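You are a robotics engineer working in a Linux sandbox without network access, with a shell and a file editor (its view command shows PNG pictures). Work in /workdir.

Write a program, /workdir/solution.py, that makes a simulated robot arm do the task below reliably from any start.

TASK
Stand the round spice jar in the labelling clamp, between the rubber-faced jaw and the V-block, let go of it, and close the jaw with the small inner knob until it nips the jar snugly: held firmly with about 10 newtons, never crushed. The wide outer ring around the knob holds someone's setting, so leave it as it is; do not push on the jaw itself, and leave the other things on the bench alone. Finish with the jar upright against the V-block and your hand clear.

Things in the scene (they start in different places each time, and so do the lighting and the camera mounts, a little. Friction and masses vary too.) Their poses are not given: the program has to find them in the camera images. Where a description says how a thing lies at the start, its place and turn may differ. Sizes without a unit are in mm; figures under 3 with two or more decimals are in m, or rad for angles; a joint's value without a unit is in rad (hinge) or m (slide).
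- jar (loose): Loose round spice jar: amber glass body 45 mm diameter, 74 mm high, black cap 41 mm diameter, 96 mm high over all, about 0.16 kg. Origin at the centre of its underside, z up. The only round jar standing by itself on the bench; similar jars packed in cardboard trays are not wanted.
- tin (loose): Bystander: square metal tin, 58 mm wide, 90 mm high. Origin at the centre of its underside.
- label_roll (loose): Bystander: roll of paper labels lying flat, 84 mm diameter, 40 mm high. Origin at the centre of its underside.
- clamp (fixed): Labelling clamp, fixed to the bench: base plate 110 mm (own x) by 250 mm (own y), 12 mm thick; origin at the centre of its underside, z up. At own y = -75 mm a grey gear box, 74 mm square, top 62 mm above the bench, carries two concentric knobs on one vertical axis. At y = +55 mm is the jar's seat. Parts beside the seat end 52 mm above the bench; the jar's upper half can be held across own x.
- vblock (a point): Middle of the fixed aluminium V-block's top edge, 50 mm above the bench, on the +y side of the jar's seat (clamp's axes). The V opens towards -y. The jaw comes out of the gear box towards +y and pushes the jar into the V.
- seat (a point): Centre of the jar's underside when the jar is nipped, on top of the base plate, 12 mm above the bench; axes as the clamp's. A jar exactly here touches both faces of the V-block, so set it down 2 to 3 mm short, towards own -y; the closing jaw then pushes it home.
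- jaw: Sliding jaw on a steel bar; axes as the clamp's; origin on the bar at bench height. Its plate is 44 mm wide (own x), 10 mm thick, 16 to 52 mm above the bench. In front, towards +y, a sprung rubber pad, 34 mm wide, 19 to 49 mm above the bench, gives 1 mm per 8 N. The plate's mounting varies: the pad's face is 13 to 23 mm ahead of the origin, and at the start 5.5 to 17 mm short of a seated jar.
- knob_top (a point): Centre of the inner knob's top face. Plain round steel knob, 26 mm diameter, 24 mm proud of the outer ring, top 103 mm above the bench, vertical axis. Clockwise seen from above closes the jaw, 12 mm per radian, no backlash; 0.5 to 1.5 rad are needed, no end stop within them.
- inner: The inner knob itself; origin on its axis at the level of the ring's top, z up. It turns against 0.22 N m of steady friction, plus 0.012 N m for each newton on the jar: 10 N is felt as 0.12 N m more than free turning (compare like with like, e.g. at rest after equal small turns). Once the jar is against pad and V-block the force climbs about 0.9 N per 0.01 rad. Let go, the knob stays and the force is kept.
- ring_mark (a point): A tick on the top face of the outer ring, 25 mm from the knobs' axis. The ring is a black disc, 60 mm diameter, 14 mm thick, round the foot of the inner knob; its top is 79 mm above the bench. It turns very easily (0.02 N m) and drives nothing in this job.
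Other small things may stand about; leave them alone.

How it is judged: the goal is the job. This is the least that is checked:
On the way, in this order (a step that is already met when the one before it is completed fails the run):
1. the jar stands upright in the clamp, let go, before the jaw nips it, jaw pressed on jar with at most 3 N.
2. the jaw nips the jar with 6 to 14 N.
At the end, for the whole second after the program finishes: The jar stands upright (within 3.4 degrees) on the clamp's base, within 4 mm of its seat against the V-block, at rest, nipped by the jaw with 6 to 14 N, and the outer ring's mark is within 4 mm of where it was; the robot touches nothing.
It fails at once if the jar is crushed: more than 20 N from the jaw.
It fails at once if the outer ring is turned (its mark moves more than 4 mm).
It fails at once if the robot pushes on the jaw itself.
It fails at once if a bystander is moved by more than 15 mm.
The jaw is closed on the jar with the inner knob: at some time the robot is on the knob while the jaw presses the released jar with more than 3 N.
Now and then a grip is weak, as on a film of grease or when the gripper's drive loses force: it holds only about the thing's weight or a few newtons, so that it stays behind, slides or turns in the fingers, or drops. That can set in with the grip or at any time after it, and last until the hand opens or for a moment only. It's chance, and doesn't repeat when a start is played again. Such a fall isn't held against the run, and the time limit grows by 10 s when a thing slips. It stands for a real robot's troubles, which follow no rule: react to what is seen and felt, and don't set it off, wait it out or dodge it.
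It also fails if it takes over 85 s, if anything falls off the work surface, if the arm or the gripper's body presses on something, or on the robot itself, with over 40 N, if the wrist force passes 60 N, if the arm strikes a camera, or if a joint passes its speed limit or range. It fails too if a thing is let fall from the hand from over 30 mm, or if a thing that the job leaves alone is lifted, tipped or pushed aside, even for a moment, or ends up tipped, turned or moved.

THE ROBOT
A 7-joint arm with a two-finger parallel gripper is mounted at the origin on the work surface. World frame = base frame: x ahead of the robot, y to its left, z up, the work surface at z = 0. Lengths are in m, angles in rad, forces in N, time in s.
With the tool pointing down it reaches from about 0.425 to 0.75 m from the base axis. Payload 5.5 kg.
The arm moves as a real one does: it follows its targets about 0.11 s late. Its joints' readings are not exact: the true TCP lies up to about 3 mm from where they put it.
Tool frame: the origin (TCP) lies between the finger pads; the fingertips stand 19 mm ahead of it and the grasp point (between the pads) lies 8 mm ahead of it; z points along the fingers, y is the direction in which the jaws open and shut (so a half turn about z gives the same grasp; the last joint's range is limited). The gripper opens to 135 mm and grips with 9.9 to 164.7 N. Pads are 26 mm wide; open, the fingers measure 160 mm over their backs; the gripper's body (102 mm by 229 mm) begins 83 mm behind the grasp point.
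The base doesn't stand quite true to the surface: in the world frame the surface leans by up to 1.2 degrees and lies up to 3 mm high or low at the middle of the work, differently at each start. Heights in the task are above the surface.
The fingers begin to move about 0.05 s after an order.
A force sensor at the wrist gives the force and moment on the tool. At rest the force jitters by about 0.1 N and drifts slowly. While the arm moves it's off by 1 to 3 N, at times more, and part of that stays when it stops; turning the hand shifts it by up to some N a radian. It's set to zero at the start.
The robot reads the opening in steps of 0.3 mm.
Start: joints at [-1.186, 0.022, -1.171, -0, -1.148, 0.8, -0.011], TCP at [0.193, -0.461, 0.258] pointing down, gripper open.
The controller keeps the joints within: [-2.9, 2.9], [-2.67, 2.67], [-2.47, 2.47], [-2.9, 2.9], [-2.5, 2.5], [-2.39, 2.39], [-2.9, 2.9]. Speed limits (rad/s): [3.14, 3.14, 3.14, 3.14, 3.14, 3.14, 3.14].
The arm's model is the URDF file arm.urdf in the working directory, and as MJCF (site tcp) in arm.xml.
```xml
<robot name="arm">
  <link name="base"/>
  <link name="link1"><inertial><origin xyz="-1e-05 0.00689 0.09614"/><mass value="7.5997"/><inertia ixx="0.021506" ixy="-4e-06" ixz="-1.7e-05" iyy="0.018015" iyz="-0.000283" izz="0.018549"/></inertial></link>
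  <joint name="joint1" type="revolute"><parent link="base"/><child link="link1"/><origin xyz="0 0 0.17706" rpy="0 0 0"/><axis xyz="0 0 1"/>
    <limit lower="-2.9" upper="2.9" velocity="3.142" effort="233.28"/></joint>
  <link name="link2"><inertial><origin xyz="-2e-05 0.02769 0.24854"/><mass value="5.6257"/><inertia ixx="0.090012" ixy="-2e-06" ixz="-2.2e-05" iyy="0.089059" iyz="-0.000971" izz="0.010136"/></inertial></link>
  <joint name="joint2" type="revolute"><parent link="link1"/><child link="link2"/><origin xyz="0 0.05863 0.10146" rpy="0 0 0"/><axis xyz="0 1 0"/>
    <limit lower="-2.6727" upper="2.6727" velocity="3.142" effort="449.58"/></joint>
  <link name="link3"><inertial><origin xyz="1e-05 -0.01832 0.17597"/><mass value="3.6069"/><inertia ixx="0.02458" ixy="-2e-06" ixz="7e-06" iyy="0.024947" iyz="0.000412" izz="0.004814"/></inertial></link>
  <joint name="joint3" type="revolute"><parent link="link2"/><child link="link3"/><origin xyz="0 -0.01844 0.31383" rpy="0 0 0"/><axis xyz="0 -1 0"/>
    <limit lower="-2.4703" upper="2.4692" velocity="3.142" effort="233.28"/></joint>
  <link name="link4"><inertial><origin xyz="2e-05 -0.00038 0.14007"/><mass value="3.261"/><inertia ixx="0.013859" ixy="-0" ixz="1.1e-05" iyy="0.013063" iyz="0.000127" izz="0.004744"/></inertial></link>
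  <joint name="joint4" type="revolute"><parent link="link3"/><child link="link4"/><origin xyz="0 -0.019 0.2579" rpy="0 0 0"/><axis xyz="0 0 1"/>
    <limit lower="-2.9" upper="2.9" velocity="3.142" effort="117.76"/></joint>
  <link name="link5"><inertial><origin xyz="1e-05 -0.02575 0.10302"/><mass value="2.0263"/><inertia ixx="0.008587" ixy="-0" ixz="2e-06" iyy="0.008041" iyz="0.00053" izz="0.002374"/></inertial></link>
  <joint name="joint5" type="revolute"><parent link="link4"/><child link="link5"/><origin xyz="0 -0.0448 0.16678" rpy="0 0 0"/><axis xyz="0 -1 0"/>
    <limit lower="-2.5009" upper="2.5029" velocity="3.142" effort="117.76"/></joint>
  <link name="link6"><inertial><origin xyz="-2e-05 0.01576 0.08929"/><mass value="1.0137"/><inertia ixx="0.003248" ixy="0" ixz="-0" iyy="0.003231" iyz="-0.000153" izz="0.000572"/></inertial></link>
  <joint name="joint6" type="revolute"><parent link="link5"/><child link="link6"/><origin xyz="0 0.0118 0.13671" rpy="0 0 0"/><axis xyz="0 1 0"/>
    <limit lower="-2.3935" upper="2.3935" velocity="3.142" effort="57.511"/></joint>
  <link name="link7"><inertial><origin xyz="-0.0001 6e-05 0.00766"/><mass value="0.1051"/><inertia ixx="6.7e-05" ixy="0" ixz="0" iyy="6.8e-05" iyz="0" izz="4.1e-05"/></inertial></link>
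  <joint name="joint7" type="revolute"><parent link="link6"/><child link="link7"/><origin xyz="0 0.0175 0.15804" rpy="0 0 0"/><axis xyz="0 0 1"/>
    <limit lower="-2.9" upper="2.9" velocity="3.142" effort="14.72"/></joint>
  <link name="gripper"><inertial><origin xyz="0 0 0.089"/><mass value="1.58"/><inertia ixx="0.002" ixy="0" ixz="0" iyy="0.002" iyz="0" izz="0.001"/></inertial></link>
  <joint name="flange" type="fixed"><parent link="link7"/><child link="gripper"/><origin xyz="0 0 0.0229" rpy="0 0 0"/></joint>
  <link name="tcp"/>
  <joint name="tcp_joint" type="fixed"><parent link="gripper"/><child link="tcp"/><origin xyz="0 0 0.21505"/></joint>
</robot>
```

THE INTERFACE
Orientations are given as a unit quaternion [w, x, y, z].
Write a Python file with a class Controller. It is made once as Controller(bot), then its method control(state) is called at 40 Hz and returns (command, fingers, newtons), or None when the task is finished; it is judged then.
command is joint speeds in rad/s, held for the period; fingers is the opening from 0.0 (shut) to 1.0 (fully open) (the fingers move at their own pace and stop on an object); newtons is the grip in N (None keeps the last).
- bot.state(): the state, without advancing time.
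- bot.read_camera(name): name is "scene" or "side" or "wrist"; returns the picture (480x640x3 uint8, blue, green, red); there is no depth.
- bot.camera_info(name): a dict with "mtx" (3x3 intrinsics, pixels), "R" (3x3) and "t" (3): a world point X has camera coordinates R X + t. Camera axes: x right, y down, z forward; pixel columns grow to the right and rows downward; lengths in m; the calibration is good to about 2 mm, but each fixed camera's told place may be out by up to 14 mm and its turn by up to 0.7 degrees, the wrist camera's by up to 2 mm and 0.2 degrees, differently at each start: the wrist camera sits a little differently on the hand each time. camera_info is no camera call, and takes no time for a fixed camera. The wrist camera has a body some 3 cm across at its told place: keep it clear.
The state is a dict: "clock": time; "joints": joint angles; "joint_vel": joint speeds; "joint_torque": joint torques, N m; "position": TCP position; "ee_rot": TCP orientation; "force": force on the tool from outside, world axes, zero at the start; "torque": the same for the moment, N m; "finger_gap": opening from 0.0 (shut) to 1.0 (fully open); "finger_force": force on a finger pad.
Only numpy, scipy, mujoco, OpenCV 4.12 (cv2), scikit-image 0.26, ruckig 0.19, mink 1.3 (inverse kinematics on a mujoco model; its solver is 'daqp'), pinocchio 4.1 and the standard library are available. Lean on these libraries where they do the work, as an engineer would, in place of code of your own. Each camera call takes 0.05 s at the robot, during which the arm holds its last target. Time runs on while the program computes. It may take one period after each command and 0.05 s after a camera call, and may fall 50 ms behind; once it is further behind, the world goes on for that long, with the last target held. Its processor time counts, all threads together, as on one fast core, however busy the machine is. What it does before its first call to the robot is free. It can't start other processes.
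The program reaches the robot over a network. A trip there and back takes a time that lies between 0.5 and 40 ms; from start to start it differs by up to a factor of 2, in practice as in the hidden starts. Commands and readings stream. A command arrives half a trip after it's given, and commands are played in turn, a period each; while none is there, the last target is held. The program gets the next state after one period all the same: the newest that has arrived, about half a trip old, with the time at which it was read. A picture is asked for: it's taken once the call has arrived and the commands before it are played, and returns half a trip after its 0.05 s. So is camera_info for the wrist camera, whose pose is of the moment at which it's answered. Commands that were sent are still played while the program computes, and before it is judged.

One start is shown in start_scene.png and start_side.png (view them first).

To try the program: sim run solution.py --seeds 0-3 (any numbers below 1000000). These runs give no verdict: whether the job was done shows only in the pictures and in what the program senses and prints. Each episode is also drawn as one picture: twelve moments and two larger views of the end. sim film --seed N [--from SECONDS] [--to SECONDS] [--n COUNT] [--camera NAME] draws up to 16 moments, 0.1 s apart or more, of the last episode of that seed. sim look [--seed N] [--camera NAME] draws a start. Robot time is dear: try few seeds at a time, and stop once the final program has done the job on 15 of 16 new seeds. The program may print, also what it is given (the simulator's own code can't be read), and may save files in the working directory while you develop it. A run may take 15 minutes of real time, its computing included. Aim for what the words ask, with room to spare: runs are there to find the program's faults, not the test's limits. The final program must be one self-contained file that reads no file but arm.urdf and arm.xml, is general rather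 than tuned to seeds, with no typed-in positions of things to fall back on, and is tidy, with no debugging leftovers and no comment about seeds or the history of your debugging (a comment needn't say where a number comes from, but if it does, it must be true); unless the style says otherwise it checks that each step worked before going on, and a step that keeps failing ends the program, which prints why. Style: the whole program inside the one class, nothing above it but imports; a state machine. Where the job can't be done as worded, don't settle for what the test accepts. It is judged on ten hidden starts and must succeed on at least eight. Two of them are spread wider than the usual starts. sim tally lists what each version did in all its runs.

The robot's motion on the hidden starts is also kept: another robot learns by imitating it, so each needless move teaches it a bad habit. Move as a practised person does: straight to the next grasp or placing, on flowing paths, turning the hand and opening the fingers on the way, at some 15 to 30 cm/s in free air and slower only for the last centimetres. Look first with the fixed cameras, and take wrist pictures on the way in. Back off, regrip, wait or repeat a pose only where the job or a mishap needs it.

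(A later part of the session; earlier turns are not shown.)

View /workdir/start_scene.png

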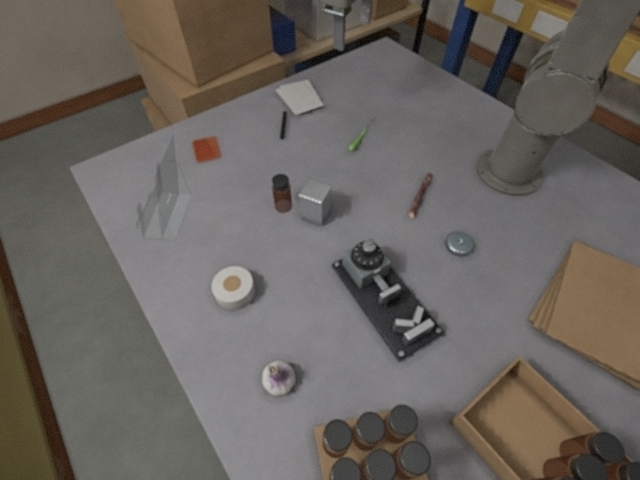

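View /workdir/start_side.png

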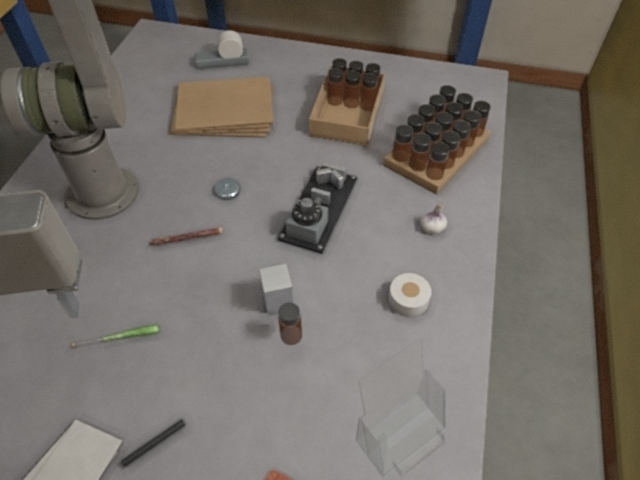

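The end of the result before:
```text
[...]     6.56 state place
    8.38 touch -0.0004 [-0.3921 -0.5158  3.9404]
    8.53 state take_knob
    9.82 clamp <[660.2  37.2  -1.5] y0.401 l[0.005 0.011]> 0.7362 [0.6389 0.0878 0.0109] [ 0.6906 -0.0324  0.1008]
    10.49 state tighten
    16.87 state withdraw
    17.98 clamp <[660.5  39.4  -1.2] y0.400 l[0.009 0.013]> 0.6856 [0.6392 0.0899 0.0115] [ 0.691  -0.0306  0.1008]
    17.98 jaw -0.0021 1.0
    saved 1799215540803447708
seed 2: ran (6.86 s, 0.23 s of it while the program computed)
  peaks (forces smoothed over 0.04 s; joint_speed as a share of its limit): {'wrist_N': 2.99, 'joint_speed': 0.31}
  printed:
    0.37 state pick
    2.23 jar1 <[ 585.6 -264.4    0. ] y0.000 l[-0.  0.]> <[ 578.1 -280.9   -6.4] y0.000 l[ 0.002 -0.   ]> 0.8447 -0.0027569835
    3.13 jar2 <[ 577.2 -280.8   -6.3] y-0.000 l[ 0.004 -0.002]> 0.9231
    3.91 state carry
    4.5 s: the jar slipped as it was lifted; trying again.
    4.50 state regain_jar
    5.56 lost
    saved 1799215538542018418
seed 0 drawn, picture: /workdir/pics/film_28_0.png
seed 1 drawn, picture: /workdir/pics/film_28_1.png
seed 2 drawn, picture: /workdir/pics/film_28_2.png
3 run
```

```bash
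cd /workdir; cat > dev/lib.py <<'E'
import pickle,sys
exec(open('dev/all.py').read())
np.set_printoptions(precision=3,suppress=True,linewidth=170)
class Bot:
    def __init__(s,n=0): s.d=pickle.load(open(f'dev/cap/s{n}.pkl','rb'))
    def state(s): return s.d['st']
    def camera_info(s,n): return s.d[n][1]
    def read_camera(s,n): return s.d[n][0]
Controller.note=lambda *a,**k:None
c=Controller(Bot())
def load(s): return pickle.load(open(f'dev/cap/r{s}.pkl','rb'))
def view(n):
    v=c.make_view(n[2],np.eye(3),np.eye(4)); v.free,v.projection,v.eye,v.hand=n[3].copy(),n[4],n[5],n[6]; return v
def draw(v,items,label='',k=1):
    im=v.image.copy(); im[v.free==0]*=[1.15,.9,.9]; im=cv2.resize(im.clip(0,255).astype('u1'),None,fx=k,fy=k,interpolation=cv2.INTER_CUBIC)
    for sh,T in items:
        if T is None: continue
        px=(c.project(v,c.apply(T,c.outline(v,getattr(c,sh+'_shape'),T)[0]))+.5)*k-.5
        for p in px: cv2.circle(im,tuple(np.round(p).astype(int).tolist()),1,(0,255,0),-1)
    cv2.putText(im,label,(5,20),0,.6,(0,255,255),2); return im[:int(380*k)]
def sheet(ims,w=3,f='dev/a.png'):
    ims=ims+[ims[0]*0]*(-len(ims)%w); cv2.imwrite(f,np.vstack([np.hstack(ims[i:i+w]) for i in range(0,len(ims),w)]))
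def plot(x,ys,label,lo=None,hi=None,W=640,H=260):
    im=np.full((H,W,3),255,'u1'); ys=np.atleast_2d(ys); lo=ys.min() if lo is None else lo; hi=ys.max() if hi is None else hi
    for g in np.linspace(lo,hi,5):
        r=int(H-15-(g-lo)/(hi-lo)*(H-30)); cv2.line(im,(0,r),(W,r),(220,)*3); cv2.putText(im,'%.2f'%g,(0,r),0,.4,0)
    X=lambda v:40+(v-x.min())/np.ptp(x)*(W-70)
    for g in np.linspace(x.min(),x.max(),7): cv2.putText(im,'%.2f'%g,(int(X(g))-10,H-2),0,.4,0)
    for y,col in zip(ys,[(0,0,220),(0,160,0),(220,0,0),(0,0,0)]): cv2.polylines(im,[np.int32(np.c_[X(x),H-15-(y-lo)/(hi-lo)*(H-30)])],False,col,1,cv2.LINE_AA)
    cv2.putText(im,label,(60,14),0,.5,0); return im
E
python3 - <<'E'
exec(open('dev/lib.py').read())
sheet([draw(view(n),n[7],f'{s} {n[0]} {n[1]}') for s in (0,2) for n in load(s)[0] if n[0]!='jaw'])
o=[]
for s in (0,1):
    k=np.array(load(s)[1]); o+=[plot(k[:,1],k[:,2],'tz vs angle, contact %.2f'%k[0,10],0,.4),plot(k[:,0],k[:,3:6].T,'F'),plot(k[:,0],k[:,6:9].T,'shift')]
for s in (0,1,2):
    F=load(s)[2]; t=np.array([f[0]['clock'] for f in F]); g=lambda k:np.array([f[0][k] for f in F])
    o+=[plot(t,g('force').T,'force'),plot(t,[g('finger_gap')*135,g('finger_force')],'gap, grip',0,80),plot(t[1:],np.linalg.norm(np.diff(g('position'),axis=0),axis=1)/np.maximum(np.diff(t),.001),'speed')]
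sheet(o,f='dev/b.png')
for f in F:
    st=f[0]
    if 3.6<st['clock']<4.9: print(st['clock'],st['position'],st['force'],round(st['finger_gap']*135,1),round(st['finger_force'],1))
E
```

View /workdir/dev/a.png

View /workdir/dev/b.png

```text
3.6083 [ 0.578 -0.281  0.061] [-0.096 -0.628 -0.069] 70.0 0.0
3.6333 [ 0.578 -0.281  0.06 ] [-0.021 -0.491 -0.207] 69.4 0.0
3.6583 [ 0.578 -0.281  0.06 ] [-0.284 -0.502 -0.423] 66.7 0.0
3.6833 [ 0.578 -0.281  0.06 ] [-0.331 -0.878  0.086] 63.0 0.0
3.7083 [ 0.578 -0.281  0.059] [-0.165 -0.31   0.106] 59.1 0.0
3.7333 [ 0.578 -0.281  0.059] [-0.177 -0.596  0.144] 54.6 0.0
3.7583 [ 0.578 -0.281  0.059] [-0.344 -0.311  0.187] 49.8 0.0
3.7833 [ 0.578 -0.281  0.059] [-4.159  1.159  0.885] 44.9 1.1
3.8083 [ 0.578 -0.281  0.059] [-0.319  0.175  0.154] 44.3 30.0
3.8333 [ 0.578 -0.281  0.059] [ 0.093 -0.53   0.169] 44.3 30.0
3.8583 [ 0.578 -0.281  0.059] [-0.101 -0.558  0.389] 44.3 30.0
3.8833 [ 0.578 -0.281  0.059] [-0.253 -0.362  0.299] 44.3 30.0
3.9083 [ 0.578 -0.281  0.059] [-0.092 -0.494  0.167] 44.3 30.0
3.9333 [ 0.578 -0.281  0.059] [-0.174 -0.377  0.152] 44.3 30.0
3.9583 [ 0.578 -0.281  0.059] [-0.187 -0.438  0.192] 44.3 30.0
3.9833 [ 0.578 -0.281  0.059] [-0.295 -0.319  0.347] 44.6 14.8
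4.0083 [ 0.578 -0.281  0.059] [ 0.02  -0.36   0.285] 44.6 11.4
4.0333 [ 0.578 -0.281  0.059] [-0.352 -0.295  0.221] 44.6 10.4
4.0583 [ 0.578 -0.281  0.059] [-0.211 -0.338  0.339] 44.6 10.1
4.0833 [ 0.578 -0.281  0.059] [-0.254 -0.44   0.216] 44.6 10.0
4.1083 [ 0.578 -0.281  0.059] [-0.263 -0.098  0.264] 44.6 9.9
4.1333 [ 0.578 -0.281  0.059] [-0.295 -0.239  0.318] 44.6 9.9
4.1583 [ 0.578 -0.281  0.059] [-0.464 -0.299  0.174] 44.6 9.9
4.1833 [ 0.578 -0.282  0.06 ] [-2.49   0.628 -2.261] 44.6 9.9
4.2083 [ 0.579 -0.282  0.061] [-0.142  0.177 -2.2  ] 44.6 9.9
4.2333 [ 0.579 -0.282  0.062] [ 0.465 -0.485 -1.983] 44.6 9.9
4.2583 [ 0.579 -0.282  0.064] [ 2.064 -0.798 -2.027] 44.6 9.9
4.2833 [ 0.578 -0.282  0.067] [ 1.256  0.292 -2.996] 44.6 9.9
4.3083 [ 0.578 -0.281  0.07 ] [ 0.308 -0.327 -3.198] 44.6 9.9
4.3333 [ 0.577 -0.281  0.074] [ 0.745  0.067 -3.499] 44.6 9.9
4.3583 [ 0.577 -0.281  0.079] [-1.832 -0.509 -3.279] 44.6 9.9
4.3833 [ 0.577 -0.281  0.084] [-1.861 -0.142 -2.598] 44.3 9.9
4.4083 [ 0.577 -0.281  0.09 ] [-0.584 -0.751 -1.511] 42.2 0.5
4.4333 [ 0.577 -0.281  0.097] [-0.091 -0.716 -1.621] 40.7 9.9
4.525 [ 0.578 -0.282  0.118] [-1.487 -0.319  4.621] 36.2 0.0
4.55 [ 0.579 -0.282  0.122] [0.058 0.021 1.459] 35.0 0.0
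4.575 [ 0.579 -0.282  0.125] [ 0.462  0.228 -0.769] 34.1 0.0
4.6 [ 0.578 -0.282  0.128] [ 0.559 -0.634 -1.762] 33.8 0.0
4.625 [ 0.578 -0.282  0.132] [-0.608 -1.315 -1.109] 33.5 0.0
4.65 [ 0.578 -0.281  0.137] [-0.337 -1.063 -0.254] 33.2 0.0
4.675 [ 0.578 -0.281  0.142] [-0.313 -0.238  0.773] 33.2 0.0
4.7 [ 0.578 -0.281  0.148] [-0.081 -1.091  1.358] 33.2 0.0
4.725 [ 0.578 -0.282  0.153] [ 0.64  -0.43   1.158] 33.2 0.0
4.75 [ 0.578 -0.282  0.158] [ 0.507 -0.42   0.934] 32.9 0.0
4.775 [ 0.578 -0.282  0.163] [ 1.446 -0.417  0.572] 32.9 0.0
4.8 [ 0.578 -0.282  0.168] [0.538 0.361 0.655] 32.9 0.0
4.825 [ 0.579 -0.282  0.172] [0.341 0.696 0.517] 32.9 0.0
4.85 [ 0.579 -0.282  0.175] [0.259 0.353 0.338] 32.9 0.0
4.875 [ 0.579 -0.282  0.178] [ 0.779 -0.765  1.379] 32.9 0.0
```

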